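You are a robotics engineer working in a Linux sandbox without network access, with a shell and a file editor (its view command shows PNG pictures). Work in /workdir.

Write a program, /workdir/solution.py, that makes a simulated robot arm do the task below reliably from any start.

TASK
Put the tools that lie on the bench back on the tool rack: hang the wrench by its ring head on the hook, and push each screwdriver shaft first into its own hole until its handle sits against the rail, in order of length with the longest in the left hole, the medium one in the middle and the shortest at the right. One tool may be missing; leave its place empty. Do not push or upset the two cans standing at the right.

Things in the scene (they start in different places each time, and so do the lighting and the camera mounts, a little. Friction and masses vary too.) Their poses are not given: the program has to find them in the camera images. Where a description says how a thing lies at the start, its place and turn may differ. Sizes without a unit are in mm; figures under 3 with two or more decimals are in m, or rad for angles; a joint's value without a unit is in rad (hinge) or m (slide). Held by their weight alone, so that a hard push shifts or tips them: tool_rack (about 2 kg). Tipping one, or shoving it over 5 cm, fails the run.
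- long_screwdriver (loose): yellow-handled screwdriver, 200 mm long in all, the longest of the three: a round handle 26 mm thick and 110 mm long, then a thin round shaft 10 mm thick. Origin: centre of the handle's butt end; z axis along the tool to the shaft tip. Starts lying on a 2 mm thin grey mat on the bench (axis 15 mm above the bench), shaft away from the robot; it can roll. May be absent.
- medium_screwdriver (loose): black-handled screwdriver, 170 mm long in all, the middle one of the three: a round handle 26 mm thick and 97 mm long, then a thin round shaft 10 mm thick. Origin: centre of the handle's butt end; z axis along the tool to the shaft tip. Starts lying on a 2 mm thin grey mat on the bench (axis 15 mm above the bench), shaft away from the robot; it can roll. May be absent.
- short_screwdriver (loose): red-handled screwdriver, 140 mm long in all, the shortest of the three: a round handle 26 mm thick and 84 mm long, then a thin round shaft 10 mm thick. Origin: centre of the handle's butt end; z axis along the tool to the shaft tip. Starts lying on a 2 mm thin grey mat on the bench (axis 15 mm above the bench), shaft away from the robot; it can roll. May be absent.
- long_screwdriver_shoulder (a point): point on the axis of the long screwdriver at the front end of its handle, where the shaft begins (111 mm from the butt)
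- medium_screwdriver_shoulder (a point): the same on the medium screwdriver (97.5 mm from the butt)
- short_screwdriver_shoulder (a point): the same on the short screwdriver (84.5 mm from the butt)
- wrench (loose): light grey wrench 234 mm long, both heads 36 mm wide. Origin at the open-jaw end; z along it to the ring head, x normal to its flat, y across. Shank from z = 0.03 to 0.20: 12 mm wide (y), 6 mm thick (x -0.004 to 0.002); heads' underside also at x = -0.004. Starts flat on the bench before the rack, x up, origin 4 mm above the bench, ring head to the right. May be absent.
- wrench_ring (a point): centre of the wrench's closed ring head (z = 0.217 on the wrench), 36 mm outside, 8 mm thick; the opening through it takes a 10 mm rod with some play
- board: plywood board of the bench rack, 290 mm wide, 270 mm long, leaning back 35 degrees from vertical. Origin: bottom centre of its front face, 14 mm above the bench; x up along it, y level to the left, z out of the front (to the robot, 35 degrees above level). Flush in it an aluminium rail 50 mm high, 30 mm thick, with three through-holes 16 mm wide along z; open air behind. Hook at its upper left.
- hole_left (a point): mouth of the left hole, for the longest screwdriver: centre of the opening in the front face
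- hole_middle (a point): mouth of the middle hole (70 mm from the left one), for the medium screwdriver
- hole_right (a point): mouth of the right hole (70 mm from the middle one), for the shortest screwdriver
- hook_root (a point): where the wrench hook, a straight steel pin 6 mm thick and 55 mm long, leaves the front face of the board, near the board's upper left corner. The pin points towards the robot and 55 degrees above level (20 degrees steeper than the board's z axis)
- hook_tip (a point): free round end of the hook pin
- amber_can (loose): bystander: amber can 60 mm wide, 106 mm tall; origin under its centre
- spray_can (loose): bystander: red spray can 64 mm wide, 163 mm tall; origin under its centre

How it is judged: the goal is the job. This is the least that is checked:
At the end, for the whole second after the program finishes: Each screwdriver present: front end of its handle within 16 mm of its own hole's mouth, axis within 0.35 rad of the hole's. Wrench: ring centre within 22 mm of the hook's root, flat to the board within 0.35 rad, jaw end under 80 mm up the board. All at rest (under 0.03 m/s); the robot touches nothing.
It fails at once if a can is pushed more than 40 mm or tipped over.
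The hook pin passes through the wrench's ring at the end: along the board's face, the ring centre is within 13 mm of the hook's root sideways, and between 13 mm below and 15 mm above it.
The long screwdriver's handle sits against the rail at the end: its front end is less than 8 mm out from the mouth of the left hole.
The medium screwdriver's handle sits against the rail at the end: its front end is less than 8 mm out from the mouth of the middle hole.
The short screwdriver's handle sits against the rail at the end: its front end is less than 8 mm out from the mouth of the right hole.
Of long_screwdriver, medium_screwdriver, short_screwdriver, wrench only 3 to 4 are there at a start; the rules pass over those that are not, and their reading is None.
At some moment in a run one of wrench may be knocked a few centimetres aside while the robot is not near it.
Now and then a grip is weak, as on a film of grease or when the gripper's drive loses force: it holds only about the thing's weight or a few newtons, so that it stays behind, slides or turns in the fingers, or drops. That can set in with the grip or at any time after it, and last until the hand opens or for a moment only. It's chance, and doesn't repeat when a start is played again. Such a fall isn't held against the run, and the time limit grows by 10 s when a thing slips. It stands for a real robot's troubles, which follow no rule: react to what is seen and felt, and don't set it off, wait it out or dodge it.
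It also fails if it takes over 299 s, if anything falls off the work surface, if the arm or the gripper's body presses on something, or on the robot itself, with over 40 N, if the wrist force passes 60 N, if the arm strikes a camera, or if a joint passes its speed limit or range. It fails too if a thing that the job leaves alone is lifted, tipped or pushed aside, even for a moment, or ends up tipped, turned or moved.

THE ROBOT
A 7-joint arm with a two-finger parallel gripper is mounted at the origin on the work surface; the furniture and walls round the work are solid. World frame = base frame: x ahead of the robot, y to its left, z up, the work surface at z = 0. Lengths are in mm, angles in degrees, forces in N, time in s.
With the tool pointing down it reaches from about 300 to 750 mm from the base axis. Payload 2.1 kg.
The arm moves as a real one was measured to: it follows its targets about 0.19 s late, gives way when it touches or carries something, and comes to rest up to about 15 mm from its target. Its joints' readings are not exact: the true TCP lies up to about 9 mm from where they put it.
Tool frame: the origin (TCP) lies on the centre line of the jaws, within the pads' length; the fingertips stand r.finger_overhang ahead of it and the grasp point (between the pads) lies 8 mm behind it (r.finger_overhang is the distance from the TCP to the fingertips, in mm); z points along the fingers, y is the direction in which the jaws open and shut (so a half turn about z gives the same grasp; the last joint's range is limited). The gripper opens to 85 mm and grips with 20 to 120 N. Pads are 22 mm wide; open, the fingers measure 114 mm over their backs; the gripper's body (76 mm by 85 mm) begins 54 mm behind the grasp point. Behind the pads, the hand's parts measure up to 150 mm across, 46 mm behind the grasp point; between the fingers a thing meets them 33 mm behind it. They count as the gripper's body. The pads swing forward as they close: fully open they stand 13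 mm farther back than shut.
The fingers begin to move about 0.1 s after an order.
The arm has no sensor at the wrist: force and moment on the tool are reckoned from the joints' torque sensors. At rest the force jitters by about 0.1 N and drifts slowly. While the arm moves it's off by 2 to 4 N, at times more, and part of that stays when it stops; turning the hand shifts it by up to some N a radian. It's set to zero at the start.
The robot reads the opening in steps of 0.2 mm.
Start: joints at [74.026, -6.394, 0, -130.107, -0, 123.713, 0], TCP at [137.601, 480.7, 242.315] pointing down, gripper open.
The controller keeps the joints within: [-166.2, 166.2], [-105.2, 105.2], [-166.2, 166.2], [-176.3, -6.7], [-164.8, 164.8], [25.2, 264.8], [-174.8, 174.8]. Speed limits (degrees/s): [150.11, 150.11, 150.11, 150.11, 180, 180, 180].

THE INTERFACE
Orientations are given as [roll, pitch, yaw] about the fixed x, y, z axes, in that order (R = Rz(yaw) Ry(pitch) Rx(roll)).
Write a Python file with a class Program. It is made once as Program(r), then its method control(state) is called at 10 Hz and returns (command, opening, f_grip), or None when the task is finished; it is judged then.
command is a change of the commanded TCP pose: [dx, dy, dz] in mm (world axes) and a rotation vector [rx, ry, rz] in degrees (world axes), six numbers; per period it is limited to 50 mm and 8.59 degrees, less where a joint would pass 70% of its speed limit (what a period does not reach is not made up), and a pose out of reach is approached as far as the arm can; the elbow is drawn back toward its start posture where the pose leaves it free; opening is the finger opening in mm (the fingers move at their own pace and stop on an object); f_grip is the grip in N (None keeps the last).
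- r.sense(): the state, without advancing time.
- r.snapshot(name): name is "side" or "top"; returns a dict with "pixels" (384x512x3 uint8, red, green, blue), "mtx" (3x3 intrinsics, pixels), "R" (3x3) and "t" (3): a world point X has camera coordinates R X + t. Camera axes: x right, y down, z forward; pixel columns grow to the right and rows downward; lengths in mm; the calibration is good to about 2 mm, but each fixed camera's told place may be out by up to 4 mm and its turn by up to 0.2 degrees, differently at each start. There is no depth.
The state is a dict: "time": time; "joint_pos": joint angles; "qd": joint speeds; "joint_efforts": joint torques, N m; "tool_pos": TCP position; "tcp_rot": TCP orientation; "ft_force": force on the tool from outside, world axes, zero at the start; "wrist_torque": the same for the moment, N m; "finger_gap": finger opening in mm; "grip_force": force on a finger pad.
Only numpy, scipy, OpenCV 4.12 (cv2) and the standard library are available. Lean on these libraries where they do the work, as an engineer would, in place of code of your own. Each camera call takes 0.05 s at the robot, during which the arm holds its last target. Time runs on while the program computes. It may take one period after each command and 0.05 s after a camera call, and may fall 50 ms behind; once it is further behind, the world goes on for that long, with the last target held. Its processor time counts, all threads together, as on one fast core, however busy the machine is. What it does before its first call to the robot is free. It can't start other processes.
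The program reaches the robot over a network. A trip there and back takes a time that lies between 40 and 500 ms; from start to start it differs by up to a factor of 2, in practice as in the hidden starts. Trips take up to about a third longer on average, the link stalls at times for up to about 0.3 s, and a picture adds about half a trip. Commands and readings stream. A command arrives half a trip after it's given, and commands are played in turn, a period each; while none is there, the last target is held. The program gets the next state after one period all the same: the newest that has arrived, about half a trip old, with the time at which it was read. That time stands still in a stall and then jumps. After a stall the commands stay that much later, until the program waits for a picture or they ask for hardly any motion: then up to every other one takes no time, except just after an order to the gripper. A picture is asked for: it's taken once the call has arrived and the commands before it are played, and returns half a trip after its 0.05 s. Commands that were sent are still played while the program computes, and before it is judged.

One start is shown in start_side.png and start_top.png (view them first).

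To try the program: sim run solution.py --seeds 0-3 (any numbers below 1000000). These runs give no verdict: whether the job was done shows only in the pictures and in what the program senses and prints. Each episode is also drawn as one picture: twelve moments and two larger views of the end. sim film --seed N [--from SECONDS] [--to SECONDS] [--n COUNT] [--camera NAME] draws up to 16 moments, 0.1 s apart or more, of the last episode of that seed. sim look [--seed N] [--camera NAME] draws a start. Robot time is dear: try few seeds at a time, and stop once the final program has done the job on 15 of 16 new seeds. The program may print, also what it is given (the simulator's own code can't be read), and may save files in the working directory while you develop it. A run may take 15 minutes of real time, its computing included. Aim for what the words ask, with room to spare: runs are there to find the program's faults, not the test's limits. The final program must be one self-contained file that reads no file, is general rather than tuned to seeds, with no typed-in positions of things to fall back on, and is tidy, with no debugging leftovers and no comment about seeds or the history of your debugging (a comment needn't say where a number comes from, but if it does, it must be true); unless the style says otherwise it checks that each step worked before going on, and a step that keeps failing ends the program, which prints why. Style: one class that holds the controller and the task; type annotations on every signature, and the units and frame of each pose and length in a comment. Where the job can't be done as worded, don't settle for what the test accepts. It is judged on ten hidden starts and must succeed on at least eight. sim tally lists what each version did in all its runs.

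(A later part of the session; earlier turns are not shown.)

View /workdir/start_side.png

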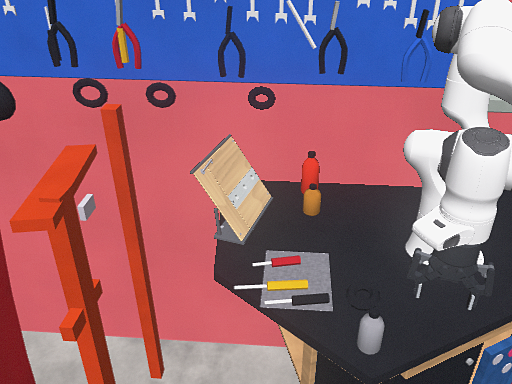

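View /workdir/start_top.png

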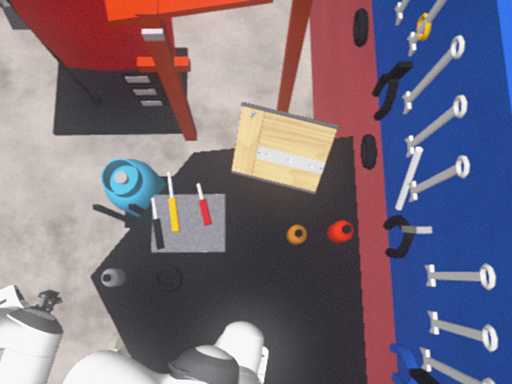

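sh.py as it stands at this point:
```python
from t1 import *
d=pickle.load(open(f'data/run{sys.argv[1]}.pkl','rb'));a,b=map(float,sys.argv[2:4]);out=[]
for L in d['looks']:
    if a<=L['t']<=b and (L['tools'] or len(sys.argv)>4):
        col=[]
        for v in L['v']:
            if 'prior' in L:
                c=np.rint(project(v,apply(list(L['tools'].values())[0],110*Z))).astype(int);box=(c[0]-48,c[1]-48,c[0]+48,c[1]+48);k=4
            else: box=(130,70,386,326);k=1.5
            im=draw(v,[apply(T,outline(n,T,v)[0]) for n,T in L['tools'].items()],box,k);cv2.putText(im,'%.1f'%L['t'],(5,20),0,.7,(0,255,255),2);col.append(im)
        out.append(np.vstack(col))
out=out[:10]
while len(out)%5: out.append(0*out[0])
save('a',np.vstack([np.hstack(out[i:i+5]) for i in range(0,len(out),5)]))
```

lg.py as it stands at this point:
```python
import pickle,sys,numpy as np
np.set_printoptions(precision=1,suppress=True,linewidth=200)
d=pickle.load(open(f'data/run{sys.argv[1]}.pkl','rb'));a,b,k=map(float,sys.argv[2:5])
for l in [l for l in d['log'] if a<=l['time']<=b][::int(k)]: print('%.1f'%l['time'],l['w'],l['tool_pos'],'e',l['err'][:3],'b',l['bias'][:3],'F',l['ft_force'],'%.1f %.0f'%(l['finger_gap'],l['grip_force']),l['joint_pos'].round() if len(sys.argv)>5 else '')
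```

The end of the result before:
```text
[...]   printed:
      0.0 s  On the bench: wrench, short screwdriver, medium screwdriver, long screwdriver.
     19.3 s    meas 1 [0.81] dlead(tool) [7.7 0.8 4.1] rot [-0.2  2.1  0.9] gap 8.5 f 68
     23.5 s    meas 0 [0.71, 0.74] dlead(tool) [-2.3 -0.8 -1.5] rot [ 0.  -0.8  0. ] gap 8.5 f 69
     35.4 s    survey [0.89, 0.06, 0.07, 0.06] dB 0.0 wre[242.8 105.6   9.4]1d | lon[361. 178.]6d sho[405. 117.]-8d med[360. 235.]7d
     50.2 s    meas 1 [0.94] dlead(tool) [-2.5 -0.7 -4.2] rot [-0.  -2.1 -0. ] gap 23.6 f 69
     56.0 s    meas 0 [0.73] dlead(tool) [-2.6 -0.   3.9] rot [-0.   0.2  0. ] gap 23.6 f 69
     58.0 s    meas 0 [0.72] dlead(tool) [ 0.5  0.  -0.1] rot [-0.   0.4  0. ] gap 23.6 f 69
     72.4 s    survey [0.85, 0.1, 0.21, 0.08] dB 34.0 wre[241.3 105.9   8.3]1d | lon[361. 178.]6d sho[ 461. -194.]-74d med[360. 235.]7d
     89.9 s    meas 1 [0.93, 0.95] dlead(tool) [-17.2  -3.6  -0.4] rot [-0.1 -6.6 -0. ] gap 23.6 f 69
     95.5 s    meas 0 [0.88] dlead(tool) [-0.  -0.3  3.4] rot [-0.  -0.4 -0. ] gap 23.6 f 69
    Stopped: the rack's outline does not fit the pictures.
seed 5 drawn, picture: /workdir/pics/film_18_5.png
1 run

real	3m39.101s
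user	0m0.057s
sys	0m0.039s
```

```bash
cd /workdir; python3 sh.py 5 0 200; python3 lg.py 5 6 17 3; python3 lg.py 5 22 31 3;  python3 lg.py 5 40 48 3; python3 lg.py 5 54 69 2
```

View /workdir/pics/a.png

View /workdir/pics/film_18_5.png

```text
6.2 pick/move [ 438.1 -115.9  198.5] e [1.7 5.2 4.7] b [0. 0. 0.] F [ 2.6 -4.1 -0.7] 40.0 0 
6.5 pick/move [ 438.2 -114.8  196.9] e [3.3 0.9 3.9] b [0. 0. 0.] F [ 2.6 -3.8 -0.2] 40.0 0 
6.8 pick/move [ 438.3 -113.6  173.8] e [ 3.2 -0.4  0. ] b [0. 0. 0.] F [ 2.7 -4.8  0.8] 40.0 0 
7.1 pick/move [ 438.2 -112.9  128.1] e [ 3.3 -1.  -0.4] b [0. 0. 0.] F [ 2.5 -4.5  0.3] 40.0 0 
7.4 pick/move [ 437.6 -112.8   76.8] e [ 3.9 -1.2  1.2] b [0. 0. 0.] F [ 2.9 -4.4 -0.4] 40.0 0 
7.7 pick/settle [ 434.9 -112.4   39. ] e [ 6.6 -1.5  0. ] b [ 0.9 -0.4  0. ] F [ 2.3 -4.8 -0.9] 40.0 0 
8.0 pick/settle [ 434.2 -112.1   27.9] e [ 7.3 -1.8  0. ] b [ 3.8 -1.7  0. ] F [ 2.3 -4.1 -0.7] 40.0 0 
8.3 pick/settle [ 438.9 -112.9   29.4] e [ 2.5 -1.   0. ] b [ 5.9 -2.8  0. ] F [ 1.8 -4.3 -0.9] 40.0 0 
8.6 pick/settle [ 441.8 -113.1   30.1] e [-0.3 -0.9  0. ] b [ 6.4 -3.7  0. ] F [ 2.8 -4.1 -0.9] 40.0 0 
8.9 pick/settle [ 443.5 -113.    30.5] e [-2. -1.  0.] b [ 5.1 -4.7  0. ] F [ 2.  -4.9 -0.5] 40.0 0 
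9.2 pick/settle [ 443.2 -114.    30.4] e [-1.7  0.1  0. ] b [ 3.8 -5.   0. ] F [ 2.5 -3.9  0.2] 40.0 0 
9.5 pick/settle [ 442.8 -115.2   30.3] e [-1.4  1.3  0. ] b [ 2.6 -4.1  0. ] F [ 2.7 -4.3  0.2] 40.0 0 
9.8 pick/settle [ 443.  -115.2   30.2] e [-1.5  1.3  0. ] b [ 1.5 -3.   0. ] F [ 2.9 -4.4  0.4] 40.0 0 
10.1 pick/settle [ 443.5 -114.8   30.3] e [-2.   0.9  0. ] b [ 0.1 -2.   0. ] F [ 3.1 -4.5 -0.3] 40.0 0 
10.4 pick/settle [ 443.3 -114.2   29.9] e [-1.8  0.2  0. ] b [-1.3 -1.5  0. ] F [ 3.6 -4.8 -0.7] 40.0 0 
10.7 pick/settle [ 442.1 -113.5   28.9] e [-0.6 -0.5  0. ] b [-2.2 -1.7  0. ] F [ 3.3 -4.4 -0.7] 40.0 0 
11.0 pick/push [ 441.1 -113.3   28.1] e [ 0.4 -0.6  0. ] b [-2.2 -2.4  0. ] F [ 3.3 -4.6  0.1] 40.0 0 
11.3 pick/push [ 440.5 -113.9   27.7] e [ 1.  -0.1  0. ] b [-1.3 -2.7  0. ] F [ 3.5 -4.8 -0.2] 40.0 0 
11.6 pick/push [ 440.  -114.1   26.3] e [1.5 0.2 0. ] b [-0.2 -2.5  0. ] F [ 3.5 -4.2 -0.6] 40.0 0 
11.9 pick/push [ 439.7 -113.9   21.6] e [ 1.8 -0.   0. ] b [ 1.1 -2.4  0. ] F [ 1.7 -4.7 -0.5] 40.0 0 
12.2 pick/push [ 439.2 -113.3   16.3] e [ 2.3 -0.6  0. ] b [ 2.5 -2.9  0. ] F [ 2.7 -4.9 -0.5] 40.0 0 
12.5 pick/push [ 438.7 -113.    11.5] e [ 2.7 -1.   0. ] b [ 4.1 -3.8  0. ] F [ 3.1 -4.4 -0.7] 40.0 0 
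12.8 pick/push [ 438.8 -113.1    9.4] e [ 2.7 -0.9  0. ] b [ 5.7 -4.7  0. ] F [ 0.2 -4.7  4.3] 40.0 2 
13.1 pick/wait [ 438.8 -113.1    9.2] e [  2.7  -0.8 -10.6] b [ 5.7 -4.7  0. ] F [-1.  -4.3  8.2] 40.0 4 
13.4 pick/wait [ 439.  -113.1    9.4] e [ 2.4 -0.8  1.9] b [ 5.7 -4.7  0. ] F [-0.7 -4.2  3.3] 40.0 2 
13.7 pick/wait [ 442.2 -115.9   11.2] e [-0.7  2.   0.2] b [ 5.7 -4.7  0. ] F [-0.  -5.8  1.9] 11.8 4 
14.0 pick/wait [ 442.9 -116.2   11.5] e [-1.4  2.3 -0.2] b [ 5.7 -4.7  0. ] F [ 2.5 -4.8 -2. ] 8.5 68 
14.3 pick/move [ 442.9 -115.9   11.5] e [-1.9  1.9 -0.7] b [ 5.7 -4.7  0. ] F [ 2.7 -4.7 -2.1] 8.5 68 
14.6 pick/move [ 442.8 -115.8   11.6] e [-1.9  1.8  0.6] b [ 5.7 -4.7  0. ] F [ 2.3 -4.5 -2.4] 8.5 68 
14.9 pick/move [ 446.2 -117.6   14. ] e [-5.1  3.6 13.3] b [ 5.7 -4.7  0. ] F [ 2.  -4.1 -0.9] 8.5 68 
15.2 pick/move [ 450.2 -118.7   29.8] e [-9.   4.9 17.1] b [ 5.7 -4.7  0. ] F [ 2.6 -4.4 -2.5] 8.5 68 
15.5 pick/move [ 452.7 -119.    47.4] e [-11.5   5.2   7.1] b [ 5.7 -4.7  0. ] F [ 2.1 -4.3 -2.1] 8.5 68 
15.8 pick/move [ 451.9 -118.1   54. ] e [-10.7   4.2  19.8] b [ 5.7 -4.7  0. ] F [ 2.1 -4.9 -2.5] 8.5 68 
16.1 pick/move [ 452.8 -116.5   93.2] e [-11.9   2.5  24.5] b [ 5.7 -4.7  0. ] F [ 2.5 -4.7 -2.6] 8.5 68 
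16.4 pick/move [ 453.6 -115.9  144.2] e [-12.7   2.   21.9] b [ 5.7 -4.7  0. ] F [ 2.8 -4.7 -3. ] 8.5 68 
16.7 hang/move [ 452.3 -116.5  186.3] e [-11.4   2.6  13.5] b [ 5.7 -4.7  0. ] F [ 2.3 -4.  -1.8] 8.5 68 
17.0 hang/move [ 451.1 -117.6  198.7] e [-9.   5.   6.5] b [ 5.7 -4.7  0. ] F [ 2.4 -4.8 -1.1] 8.5 68 
22.1 hang/line_up/settle [618.1 -28.7 199. ] e [3.1 4.2 1. ] b [ 8.1 -1.8  1.3] F [ 2.  -1.5 -0.4] 8.5 69 
22.4 hang/line_up/settle [620.7 -26.4 201.1] e [ 0.1  1.8 -0.4] b [ 9.  -0.1  1.4] F [ 1.8 -1.2 -0.2] 8.5 69 
22.6 hang/line_up/settle [622.2 -24.7 201.7] e [-1.4  0.  -1. ] b [8.  0.4 0.6] F [ 1.  -1.3 -0.3] 8.5 69 
22.9 hang/line_up/settle [622.1 -23.8 200.9] e [-1.1 -0.7 -0.6] b [ 6.9 -0.2 -0.1] F [ 1.3 -1.5 -0.4] 8.5 69 
23.2 hang/line_up/measure_held/come_to_rest [622.  -24.3 200.5] e [-3.   0.6  2.9] b [ 6.6 -0.4 -0.3] F [ 1.6 -1.5 -0.3] 8.5 69 
23.5 hang/line_up/move [621.9 -24.9 200.3] e [-2.9  1.2  3.1] b [ 6.6 -0.4 -0.3] F [ 1.1 -1.4 -0.2] 8.5 69 
24.3 hang/line_up/settle [621.9 -24.8 200.3] e [-0.6  0.3 -0.4] b [ 6.4 -0.3 -0.4] F [ 1.  -2.1 -0.3] 8.5 69 
24.6 hang/line_up/settle [621.8 -25.3 200.3] e [ 0.1 -0.4  0.2] b [ 6.3 -0.5 -0.4] F [ 0.8 -1.7 -0.7] 8.5 69 
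24.9 hang/push [621.8 -25.2 200.2] e [ 0.1 -0.4  0.2] b [ 6.4 -1.  -0.3] F [ 0.9 -1.7 -0.8] 8.5 69 
25.2 hang/push [621.8 -25.8 200.2] e [0.2 0.2 0.1] b [ 6.6 -1.  -0.1] F [ 1.5 -1.9 -0.9] 8.5 69 
25.5 hang/push [621.6 -26.9 199.7] e [0.7 1.1 0.2] b [ 7.  -0.2 -0.1] F [ 1.3 -1.5 -0.6] 8.5 69 
25.8 hang/push [621.9 -27.  196.7] e [1.8 0.6 1. ] b [8.2 0.7 0.7] F [ 0.9 -1.6 -0.1] 8.5 69 
26.1 hang/push [623.9 -26.3 195.5] e [ 0.7 -0.4  0.6] b [9.3 0.6 1.5] F [ 1.6 -1.5 -0.3] 8.5 69 
26.4 hang/push [626.  -26.2 195.9] e [-0.9 -0.6 -0.4] b [ 8.9 -0.1  1.4] F [ 2.  -1.2 -0.6] 8.5 69 
26.7 hang/push [626.8 -27.5 194.1] e [-0.5  0.2 -0.4] b [ 8.  -0.1  0.9] F [ 1.6 -0.7  0. ] 8.5 69 
27.0 hang/push [626.7 -28.5 191.1] e [0.9 0.6 0.4] b [8.5 0.5 1.1] F [ 1.8 -0.5 -0.4] 8.5 69 
27.3 hang/push [627.7 -28.6 188.8] e [1.2 0.2 0.7] b [9.6 0.9 1.8] F [ 1.1 -1.4 -0. ] 8.5 69 
27.6 hang/push [629.9 -28.6 187.2] e [ 0.3 -0.3  0.3] b [10.3  0.7  2.3] F [ 1.1 -1.5 -0.4] 8.5 69 
27.9 hang/push [631.5 -28.9 186.8] e [-0.6 -0.3 -0.3] b [9.9 0.4 2.1] F [ 0.9 -1.7 -0.6] 8.5 69 
28.2 hang/push [632.6 -30.1 184.1] e [-0.1  0.3 -0.1] b [9.6 0.5 1.9] F [ 1.1 -1.4 -1.1] 8.5 69 
28.5 hang/push [634.1 -30.8 180.7] e [0.5 0.3 0.2] b [9.9 0.8 2. ] F [ 1.2 -1.6  0.4] 8.5 69 
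28.8 hang/push [636.1 -31.1 177.8] e [ 0.4 -0.1  0.3] b [10.4  0.9  2.3] F [ 1.  -1.6  0.1] 8.5 69 
29.1 hang/push [638.6 -31.7 174.8] e [-0.1 -0.2 -0. ] b [10.4  0.6  2.4] F [ 1.1 -1.3 -0.1] 8.5 69 
29.4 hang/push [641.6 -33.  170.5] e [-0.1 -0.  -0.1] b [10.3  0.5  2.3] F [ 0.8 -1.7 -0.1] 8.5 69 
29.7 hang/push [644.3 -34.1 166.2] e [-0.   0.1 -0. ] b [10.2  0.6  2.2] F [ 0.5 -1.4  0.2] 8.5 69 
30.0 hang/push [647.2 -35.2 161.5] e [0.1 0.  0.1] b [10.3  0.7  2.3] F [ 1.6 -2.   0.8] 8.5 69 
30.3 hang/push [650.1 -36.1 157.2] e [ 0.1 -0.1  0.1] b [10.4  0.6  2.3] F [ 1.6 -0.3 -0.3] 8.5 69 
30.6 hang/release/wait [653.1 -37.1 153. ] e [-1.   0.1  1.3] b [10.4  0.6  2.4] F [ 1.7 -0.9  0.6] 8.5 68 
30.9 hang/release/wait [655.1 -37.7 150.7] e [-1.1  0.   0.7] b [10.4  0.6  2.4] F [ 0.9 -1.  -0.2] 8.3 68 
40.3 pick/move [448.6 112.6 133.9] e [-6.4  2.6  0.1] b [10.4  0.6  2.4] F [ 1.8 -1.7  0.8] 54.0 0 
40.6 pick/move [450.1 112.8 130.9] e [-5.2 -0.9 -1. ] b [10.4  0.6  2.4] F [ 2.3 -1.1  1.5] 54.0 0 
40.8 pick/move [452.3 111.9 100.6] e [-7.4 -0.  -5.6] b [10.4  0.6  2.4] F [ 2.3 -1.7  1.7] 54.0 0 
41.2 pick/settle [450.5 110.4  54.7] e [-5.5  1.4  0. ] b [9.5 1.  2.4] F [ 3.4 -0.6 -0.1] 54.0 0 
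41.4 pick/settle [448.8 110.1  42.4] e [-3.9  1.8  0. ] b [7.3 2.3 2.4] F [ 2.1 -1.4  1.9] 54.0 0 
41.8 pick/settle [448.7 112.3  42.6] e [-3.8 -0.4  0. ] b [5.3 2.7 2.4] F [ 2.8 -1.6  1.1] 54.0 0 
42.0 pick/settle [448.3 113.7  42.5] e [-3.4 -1.8  0. ] b [3.3 1.5 2.4] F [ 2.5 -1.4  0.6] 54.0 0 
42.4 pick/settle [448.4 113.2  42.5] e [-3.5 -1.4  0. ] b [1.5 0.2 2.4] F [ 2.  -1.7  0.6] 54.0 0 
42.7 pick/settle [447.8 112.1  41.9] e [-2.8 -0.2  0. ] b [-0.4 -0.4  2.4] F [ 1.3 -1.6  0.6] 54.0 0 
43.0 pick/settle [446.2 111.2  40.9] e [-1.3  0.6  0. ] b [-1.7  0.   2.4] F [ 2.4 -1.4  0. ] 54.0 0 
43.3 pick/settle [445.  111.5  40.1] e [-0.   0.3  0. ] b [-2.1  0.5  2.4] F [ 2.4 -1.5 -0.2] 54.0 0 
43.5 pick/push [444.4 112.2  39.9] e [ 0.6 -0.4  0. ] b [-1.6  0.4  2.4] F [ 2.3 -1.2 -0.2] 54.0 0 
43.9 pick/push [443.8 112.   39.4] e [ 1.2 -0.2  0. ] b [-0.7  0.1  2.4] F [ 2.  -1.6  0. ] 54.0 0 
44.1 pick/push [443.1 111.3  38.4] e [1.9 0.6 0. ] b [0.5 0.4 2.4] F [ 2.7 -1.8 -0.2] 54.0 0 
44.5 pick/push [442.8 111.   34. ] e [2.1 0.9 0. ] b [1.9 1.3 2.4] F [ 2.3 -2.   0.8] 54.0 0 
44.8 pick/push [442.1 111.2  28.7] e [2.9 0.7 0. ] b [3.5 2.1 2.4] F [ 2.7 -2.   0.2] 54.0 0 
45.1 pick/push [441.8 111.3  24.1] e [3.2 0.5 0. ] b [5.3 2.7 2.4] F [ 2.1 -1.3  0.9] 54.0 0 
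45.4 pick/push [443.4 111.7  19.6] e [1.5 0.2 0. ] b [6.7 3.  2.4] F [ 1.5 -0.8  0.4] 54.0 0 
45.6 pick/push [445.1 112.   14.9] e [-0.2 -0.1  0. ] b [7.1 3.  2.4] F [ 1.7 -1.4  0.3] 54.0 0 
45.9 pick/push [446.  112.1  10.2] e [-1.  -0.3  0. ] b [6.3 2.8 2.4] F [ 1.9 -1.4  1.4] 54.0 0 
46.2 pick/wait [446.1 112.2   8.8] e [-1.2 -0.3 -7.4] b [6.3 2.8 0. ] F [-1.1 -2.6  6.4] 54.0 3 
46.5 pick/wait [446.3 112.2   9.1] e [-1.3 -0.4  4.7] b [6.3 2.8 0. ] F [-0.3 -2.9  2.7] 54.0 1 
46.9 pick/wait [450.2 113.6  13.1] e [-5.3 -1.7  0.8] b [6.3 2.8 0. ] F [ 1.7 -1.3  0.7] 23.8 69 
47.1 pick/wait [450.2 113.6  13.1] e [-5.3 -1.7  0.8] b [6.3 2.8 0. ] F [ 1.9 -1.3  0.7] 23.8 70 
47.5 pick/move [450.2 113.6  13.1] e [-5.3 -2.1 -0.3] b [6.3 2.8 0. ] F [ 1.9 -1.2  0.7] 23.8 70 
47.8 pick/move [450.2 113.6  13.1] e [-5.3 -2.1  1.1] b [6.3 2.8 0. ] F [ 2.  -1.6 -0.1] 25.7 7 
54.0 insert/line_up/settle [ 495.4 -195.   167.1] e [-2.8 -7.7  0.1] b [5.7 1.8 0. ] F [ 3.2 -2.9  0.1] 23.6 69 
54.0 insert/line_up/settle [ 495.4 -195.   167.1] e [-2.8 -7.7  0.1] b [5.7 1.8 0. ] F [ 3.2 -2.9  0.1] 23.6 69 
54.4 insert/line_up/settle [ 499.7 -196.7  162.1] e [-2.  -8.2  1.4] b [ 4.8 -0.1  0.8] F [ 3.  -1.5  0.7] 23.6 69 
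54.6 insert/line_up/settle [ 499.8 -197.5  162.3] e [-2.1 -7.5  0.9] b [ 3.9 -1.9  1.5] F [ 3.1 -1.8  0.3] 23.6 69 
54.8 insert/line_up/settle [ 499.7 -198.3  162.3] e [-1.9 -6.8  0.9] b [ 3.  -3.8  2.1] F [ 3.7 -1.3 -0.6] 23.6 69 
55.0 insert/line_up/settle [ 499.2 -200.2  162.5] e [-1.3 -4.9  0.7] b [ 2.1 -5.6  2.6] F [ 3.5 -1.4 -1.2] 23.6 69 
55.2 insert/line_up/settle [ 498.6 -202.4  162.7] e [-0.7 -2.6  0.4] b [ 1.6 -6.8  2.9] F [ 4.4 -2.7 -1.2] 23.6 69 
55.4 insert/line_up/settle [ 498.1 -204.4  162.9] e [-0.1 -0.5  0.1] b [ 1.4 -7.3  3. ] F [ 4.1 -1.5 -1.8] 23.6 69 
55.6 insert/line_up/measure_held/come_to_rest [ 497.6 -206.2  163. ] e [ 0.3  1.3 -0.1] b [ 1.4 -7.2  3. ] F [ 4.1 -1.7 -1.2] 23.6 69 
55.8 insert/line_up/measure_held/come_to_rest [ 497.3 -207.3  163.1] e [ 0.6  2.5 -0.2] b [ 1.4 -7.2  3. ] F [ 3.9 -1.8 -1.7] 23.6 69 
56.0 insert/line_up/move [ 497.3 -207.8  163.2] e [ 0.6  2.9 -0.2] b [ 1.4 -7.2  3. ] F [ 3.7 -1.5 -1.5] 23.6 69 
56.8 insert/line_up/move [ 497.4 -207.7  163.2] e [ 0.4  2.7 -0.2] b [ 1.4 -7.2  3. ] F [ 3.7 -2.3 -1.5] 23.6 69 
57.0 insert/line_up/settle [ 498.  -207.9  163.7] e [ 0.5  2.6 -0.6] b [ 1.6 -6.6  2.8] F [ 4.1 -1.9 -1.2] 23.6 69 
57.2 insert/line_up/settle [ 499.1 -208.4  164.6] e [ 0.7  2.6 -0.4] b [ 2.1 -5.5  2.5] F [ 3.6 -1.6 -1.8] 23.6 69 
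57.4 insert/line_up/settle [ 499.4 -208.   164.6] e [ 0.4  2.2 -0.5] b [ 2.4 -4.5  2.1] F [ 3.5 -1.9 -1.7] 23.6 69 
57.6 insert/line_up/settle [ 499.9 -206.7  164.6] e [-0.   0.9 -0.5] b [ 2.5 -3.8  1.8] F [ 3.9 -1.5 -1.1] 23.6 69 
57.8 insert/line_up/measure_held/come_to_rest [ 500.3 -205.6  164.6] e [-4.3  1.3  2.4] b [ 2.4 -3.7  1.6] F [ 4.  -2.4 -1.2] 23.6 69 
58.0 insert/line_up/move [ 500.5 -205.1  164.5] e [-4.5  0.9  2.4] b [ 2.4 -3.7  1.6] F [ 3.8 -2.4 -1.6] 23.6 69 
58.6 insert/line_up/move [ 500.5 -205.2  164.5] e [-4.4  1.   2.5] b [ 2.4 -3.7  1.6] F [ 3.8 -2.3 -1.9] 23.6 69 
58.8 insert/line_up/settle [ 500.5 -205.1  164.5] e [-0.7 -0.5 -0.6] b [ 2.  -4.1  1.3] F [ 3.7 -2.6 -1.7] 23.6 69 
59.0 insert/line_up/settle [ 500.5 -205.2  164.5] e [-0.8 -0.4 -0.9] b [ 1.4 -4.4  0.7] F [ 3.8 -2.6 -1.6] 23.6 69 
59.1 insert/line_up/settle [ 500.1 -205.5  164.5] e [-0.5 -0.  -0.6] b [ 1.  -4.4  0.2] F [ 3.8 -2.5 -1.4] 23.6 69 
59.3 insert/line_up/settle [ 499.3 -205.7  164.3] e [0.1 0.3 0. ] b [ 1.  -4.2  0.1] F [ 4.  -2.5 -1.5] 23.6 69 
59.5 insert/push [ 498.8 -205.7  163.7] e [0.7 0.3 0.8] b [ 1.4 -4.   0.5] F [ 4.2 -2.2 -1.5] 23.6 69 
59.8 insert/push [ 499.  -205.5  163.5] e [0.9 0.1 1.1] b [ 2.  -3.9  1.2] F [ 3.4 -1.9 -0.9] 23.6 69 
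60.0 insert/push [ 500.7 -205.7  163. ] e [ 0.5 -0.2  0.8] b [ 2.4 -4.   1.8] F [ 3.4 -1.  -0.6] 23.6 69 
60.1 insert/push [ 502.2 -206.   162.7] e [ 0.2 -0.4  0.4] b [ 2.6 -4.2  2.2] F [ 3.9 -1.4 -0.9] 23.6 69 
60.4 insert/push [ 503.8 -206.5  162.6] e [-0.2 -0.2 -0.2] b [ 2.5 -4.4  2.1] F [ 2.6 -2.1 -0.6] 23.6 69 
60.5 insert/push [ 505.5 -207.3  161.9] e [-0.4  0.1 -0.6] b [ 2.3 -4.4  1.8] F [ 2.6 -2.2 -1.5] 23.6 69 
60.7 insert/push [ 506.9 -208.   160.8] e [-0.3  0.3 -0.5] b [ 2.  -4.2  1.4] F [ 3.3 -2.  -2.5] 23.6 69 
61.0 insert/push [ 508.9 -208.9  158.4] e [0.1 0.3 0.1] b [ 2.1 -4.   1.3] F [ 2.8 -2.3 -1. ] 23.6 69 
61.1 insert/push [ 510.5 -209.4  156.8] e [0.4 0.1 0.4] b [ 2.3 -3.9  1.6] F [ 3.6 -2.5 -0.6] 23.6 69 
61.4 insert/push [ 512.4 -209.9  155.3] e [ 0.3 -0.1  0.5] b [ 2.5 -3.9  1.9] F [ 3.3 -2.2 -0.6] 23.6 69 
61.5 insert/push [ 514.3 -210.5  154.3] e [ 0.1 -0.2  0.2] b [ 2.6 -4.   2.1] F [ 3.5 -2.1 -1.7] 23.6 69 
61.8 insert/push [ 515.5 -210.9  153.8] e [ 0.1 -0.2  0.2] b [ 2.7 -4.2  2.2] F [ 2.  -1.8 -0.3] 23.6 69 
62.0 insert/push [ 515.8 -211.   154.1] e [ 0.1 -0.2  0.2] b [ 2.7 -4.3  2.3] F [ 1.6 -1.8  0. ] 23.6 69 
62.1 insert/push [ 516.  -211.2  154.3] e [ 0.2 -0.1  0.3] b [ 2.8 -4.4  2.5] F [ 0.6 -1.3  0.5] 23.6 69 
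62.4 insert/push [ 516.6 -211.5  154.4] e [ 0.1 -0.1  0.2] b [ 3.  -4.4  2.7] F [ 0.4 -0.7  1. ] 23.6 69 
62.5 insert/push [ 518.5 -212.4  153.9] e [-0.3  0.3 -0.5] b [ 2.8 -4.3  2.5] F [ 0.1 -1.   2.3] 23.6 69 
62.7 insert/push [ 520.4 -213.2  152.8] e [-0.4  0.6 -0.8] b [ 2.6 -4.   2. ] F [ 1.6 -1.4  1.7] 23.6 69 
63.0 insert/push [ 522.1 -214.1  151.1] e [-0.2  0.7 -0.6] b [ 2.4 -3.5  1.5] F [ 1.2 -1.7  1.6] 23.6 69 
63.1 insert/push [ 523.3 -214.6  149.3] e [0.3 0.6 0.1] b [ 2.5 -3.1  1.4] F [ 0.8 -2.3  2.3] 23.6 69 
63.4 insert/push [ 524.7 -215.   147.8] e [0.4 0.4 0.4] b [ 2.8 -2.8  1.7] F [ 0.3 -1.4  2.8] 23.6 69 
63.6 insert/push [ 527.9 -215.9  145.6] e [0.2 0.3 0.2] b [ 3.  -2.6  1.9] F [-0.1 -1.3  2.8] 23.6 69 
63.8 insert/push [ 531.6 -217.2  142.9] e [0.2 0.2 0.1] b [ 3.1 -2.5  2. ] F [-0.  -2.1  1.3] 23.6 69 
64.0 insert/push [ 535.6 -218.6  140.1] e [0.1 0.2 0. ] b [ 3.2 -2.3  2. ] F [ 1.1 -1.2  1.7] 23.6 69 
64.2 insert/push [ 539.4 -220.1  137.5] e [ 0.   0.3 -0.1] b [ 3.2 -2.1  2. ] F [-0.1 -1.5  1.5] 23.6 69 
64.4 insert/push [ 543.4 -221.7  134.9] e [-0.1  0.5 -0.4] b [ 3.2 -1.8  1.7] F [ 0.3 -1.7  2.4] 23.6 69 
64.6 insert/push [ 547.2 -223.1  132.6] e [-0.3  0.6 -0.7] b [ 3.  -1.4  1.3] F [-0.5 -1.2  3.5] 23.6 69 
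64.8 insert/push [ 550.5 -224.4  130.3] e [-0.4  0.7 -0.9] b [ 2.7 -0.9  0.7] F [-0.5 -0.9  3.4] 23.6 69 
65.0 insert/push [ 552.8 -225.3  128.2] e [-0.2  0.8 -0.7] b [ 2.6 -0.4  0.2] F [ 0.9 -0.9  3.6] 23.6 69 
65.2 insert/push [ 554.3 -225.8  126.6] e [-0.   0.8 -0.4] b [ 2.5  0.1 -0.2] F [ 1.2 -1.4  3.9] 23.6 69 
65.3 insert/push [ 555.9 -226.4  125. ] e [ 0.1  0.7 -0.2] b [ 2.6  0.6 -0.3] F [ 1.1 -2.   3.4] 23.6 69 
65.5 insert/push [ 557.6 -226.9  123.5] e [0.2 0.7 0. ] b [ 2.7  1.1 -0.3] F [ 0.4 -2.3  3. ] 23.6 69 
65.8 insert/push [ 559.4 -227.4  122. ] e [0.2 0.5 0.1] b [ 2.9  1.4 -0.3] F [-0.2 -2.4  3. ] 23.6 69 
66.0 insert/release/wait [ 561.4 -227.9  120.6] e [ 4.3 -1.6 -3.6] b [ 2.9  1.4 -0.3] F [-0.3 -1.5  3.8] 23.6 69 
66.2 insert/release/wait [ 563.3 -228.4  119.2] e [ 4.2 -1.8 -3.6] b [ 2.9  1.4 -0.3] F [-0.3 -2.4  3.9] 23.6 69 
66.4 insert/release/wait [ 564.  -228.6  118.6] e [ 3.5 -1.6 -3. ] b [ 2.9  1.4 -0.3] F [ 0.4 -2.2  2.9] 23.6 69 
66.5 insert/release/wait [ 566.1 -226.9  116.4] e [ 1.4 -3.3 -0.8] b [ 2.9  1.4 -0.3] F [ 3.  -3.2  0.2] 47.8 0 
66.8 insert/release/wait [ 567.1 -226.4  114.2] e [ 0.5 -3.8  1.4] b [ 2.9  1.4 -0.3] F [ 3.9 -2.5 -1.5] 48.0 0 
67.0 insert/move [ 567.5 -226.6  114.3] e [-0.  -3.6  1.4] b [ 2.9  1.4 -0.3] F [ 3.8 -1.8 -1.1] 48.0 0 
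67.2 insert/move [ 567.8 -226.7  114.5] e [-0.3 -3.5  1.1] b [ 2.9  1.4 -0.3] F [ 3.6 -2.2 -1.3] 48.0 0 
67.3 insert/move [ 569.7 -227.4  116.3] e [-1.8 -2.9  1.8] b [ 2.9  1.4 -0.3] F [ 3.7 -1.7 -1.6] 48.0 0 
67.5 insert/move [ 573.6 -228.7  128. ] e [-3.5 -2.4  5.9] b [ 2.9  1.4 -0.3] F [ 3.8 -1.8 -1. ] 48.0 0 
67.7 insert/move [ 576.6 -229.7  141.3] e [-3.5 -2.6 14.8] b [ 2.9  1.4 -0.3] F [ 3.8 -1.8 -1.8] 48.0 0 
68.0 park/move [ 581.9 -231.2  166.9] e [-6.1 -2.1  8.5] b [ 2.9  1.4 -0.3] F [ 4.  -2.2 -0.4] 48.0 0 
68.2 park/move [ 583.  -231.6  175.5] e [-6.2 -2.1  6.5] b [ 2.9  1.4 -0.3] F [ 4.3 -2.3 -1.9] 48.0 0 
68.3 park/move [ 582.7 -231.4  186.3] e [-6.  -2.3 14.7] b [ 2.9  1.4 -0.3] F [ 3.7 -2.5 -1.8] 48.0 0 
68.5 park/move [ 584.3 -231.9  201.7] e [-7.6 -1.8  9.5] b [ 2.9  1.4 -0.3] F [ 3.4 -1.9 -0.5] 48.0 0 
68.8 park/move [ 583.1 -227.8  205.1] e [-12.    3.2   6.5] b [ 2.9  1.4 -0.3] F [ 4.2 -3.5 -1. ] 48.0 0 
68.9 park/move [ 577.6 -217.1  205.2] e [-16.6   9.    7.1] b [ 2.9  1.4 -0.3] F [ 3.9 -3.4 -0.3] 48.0 0
```

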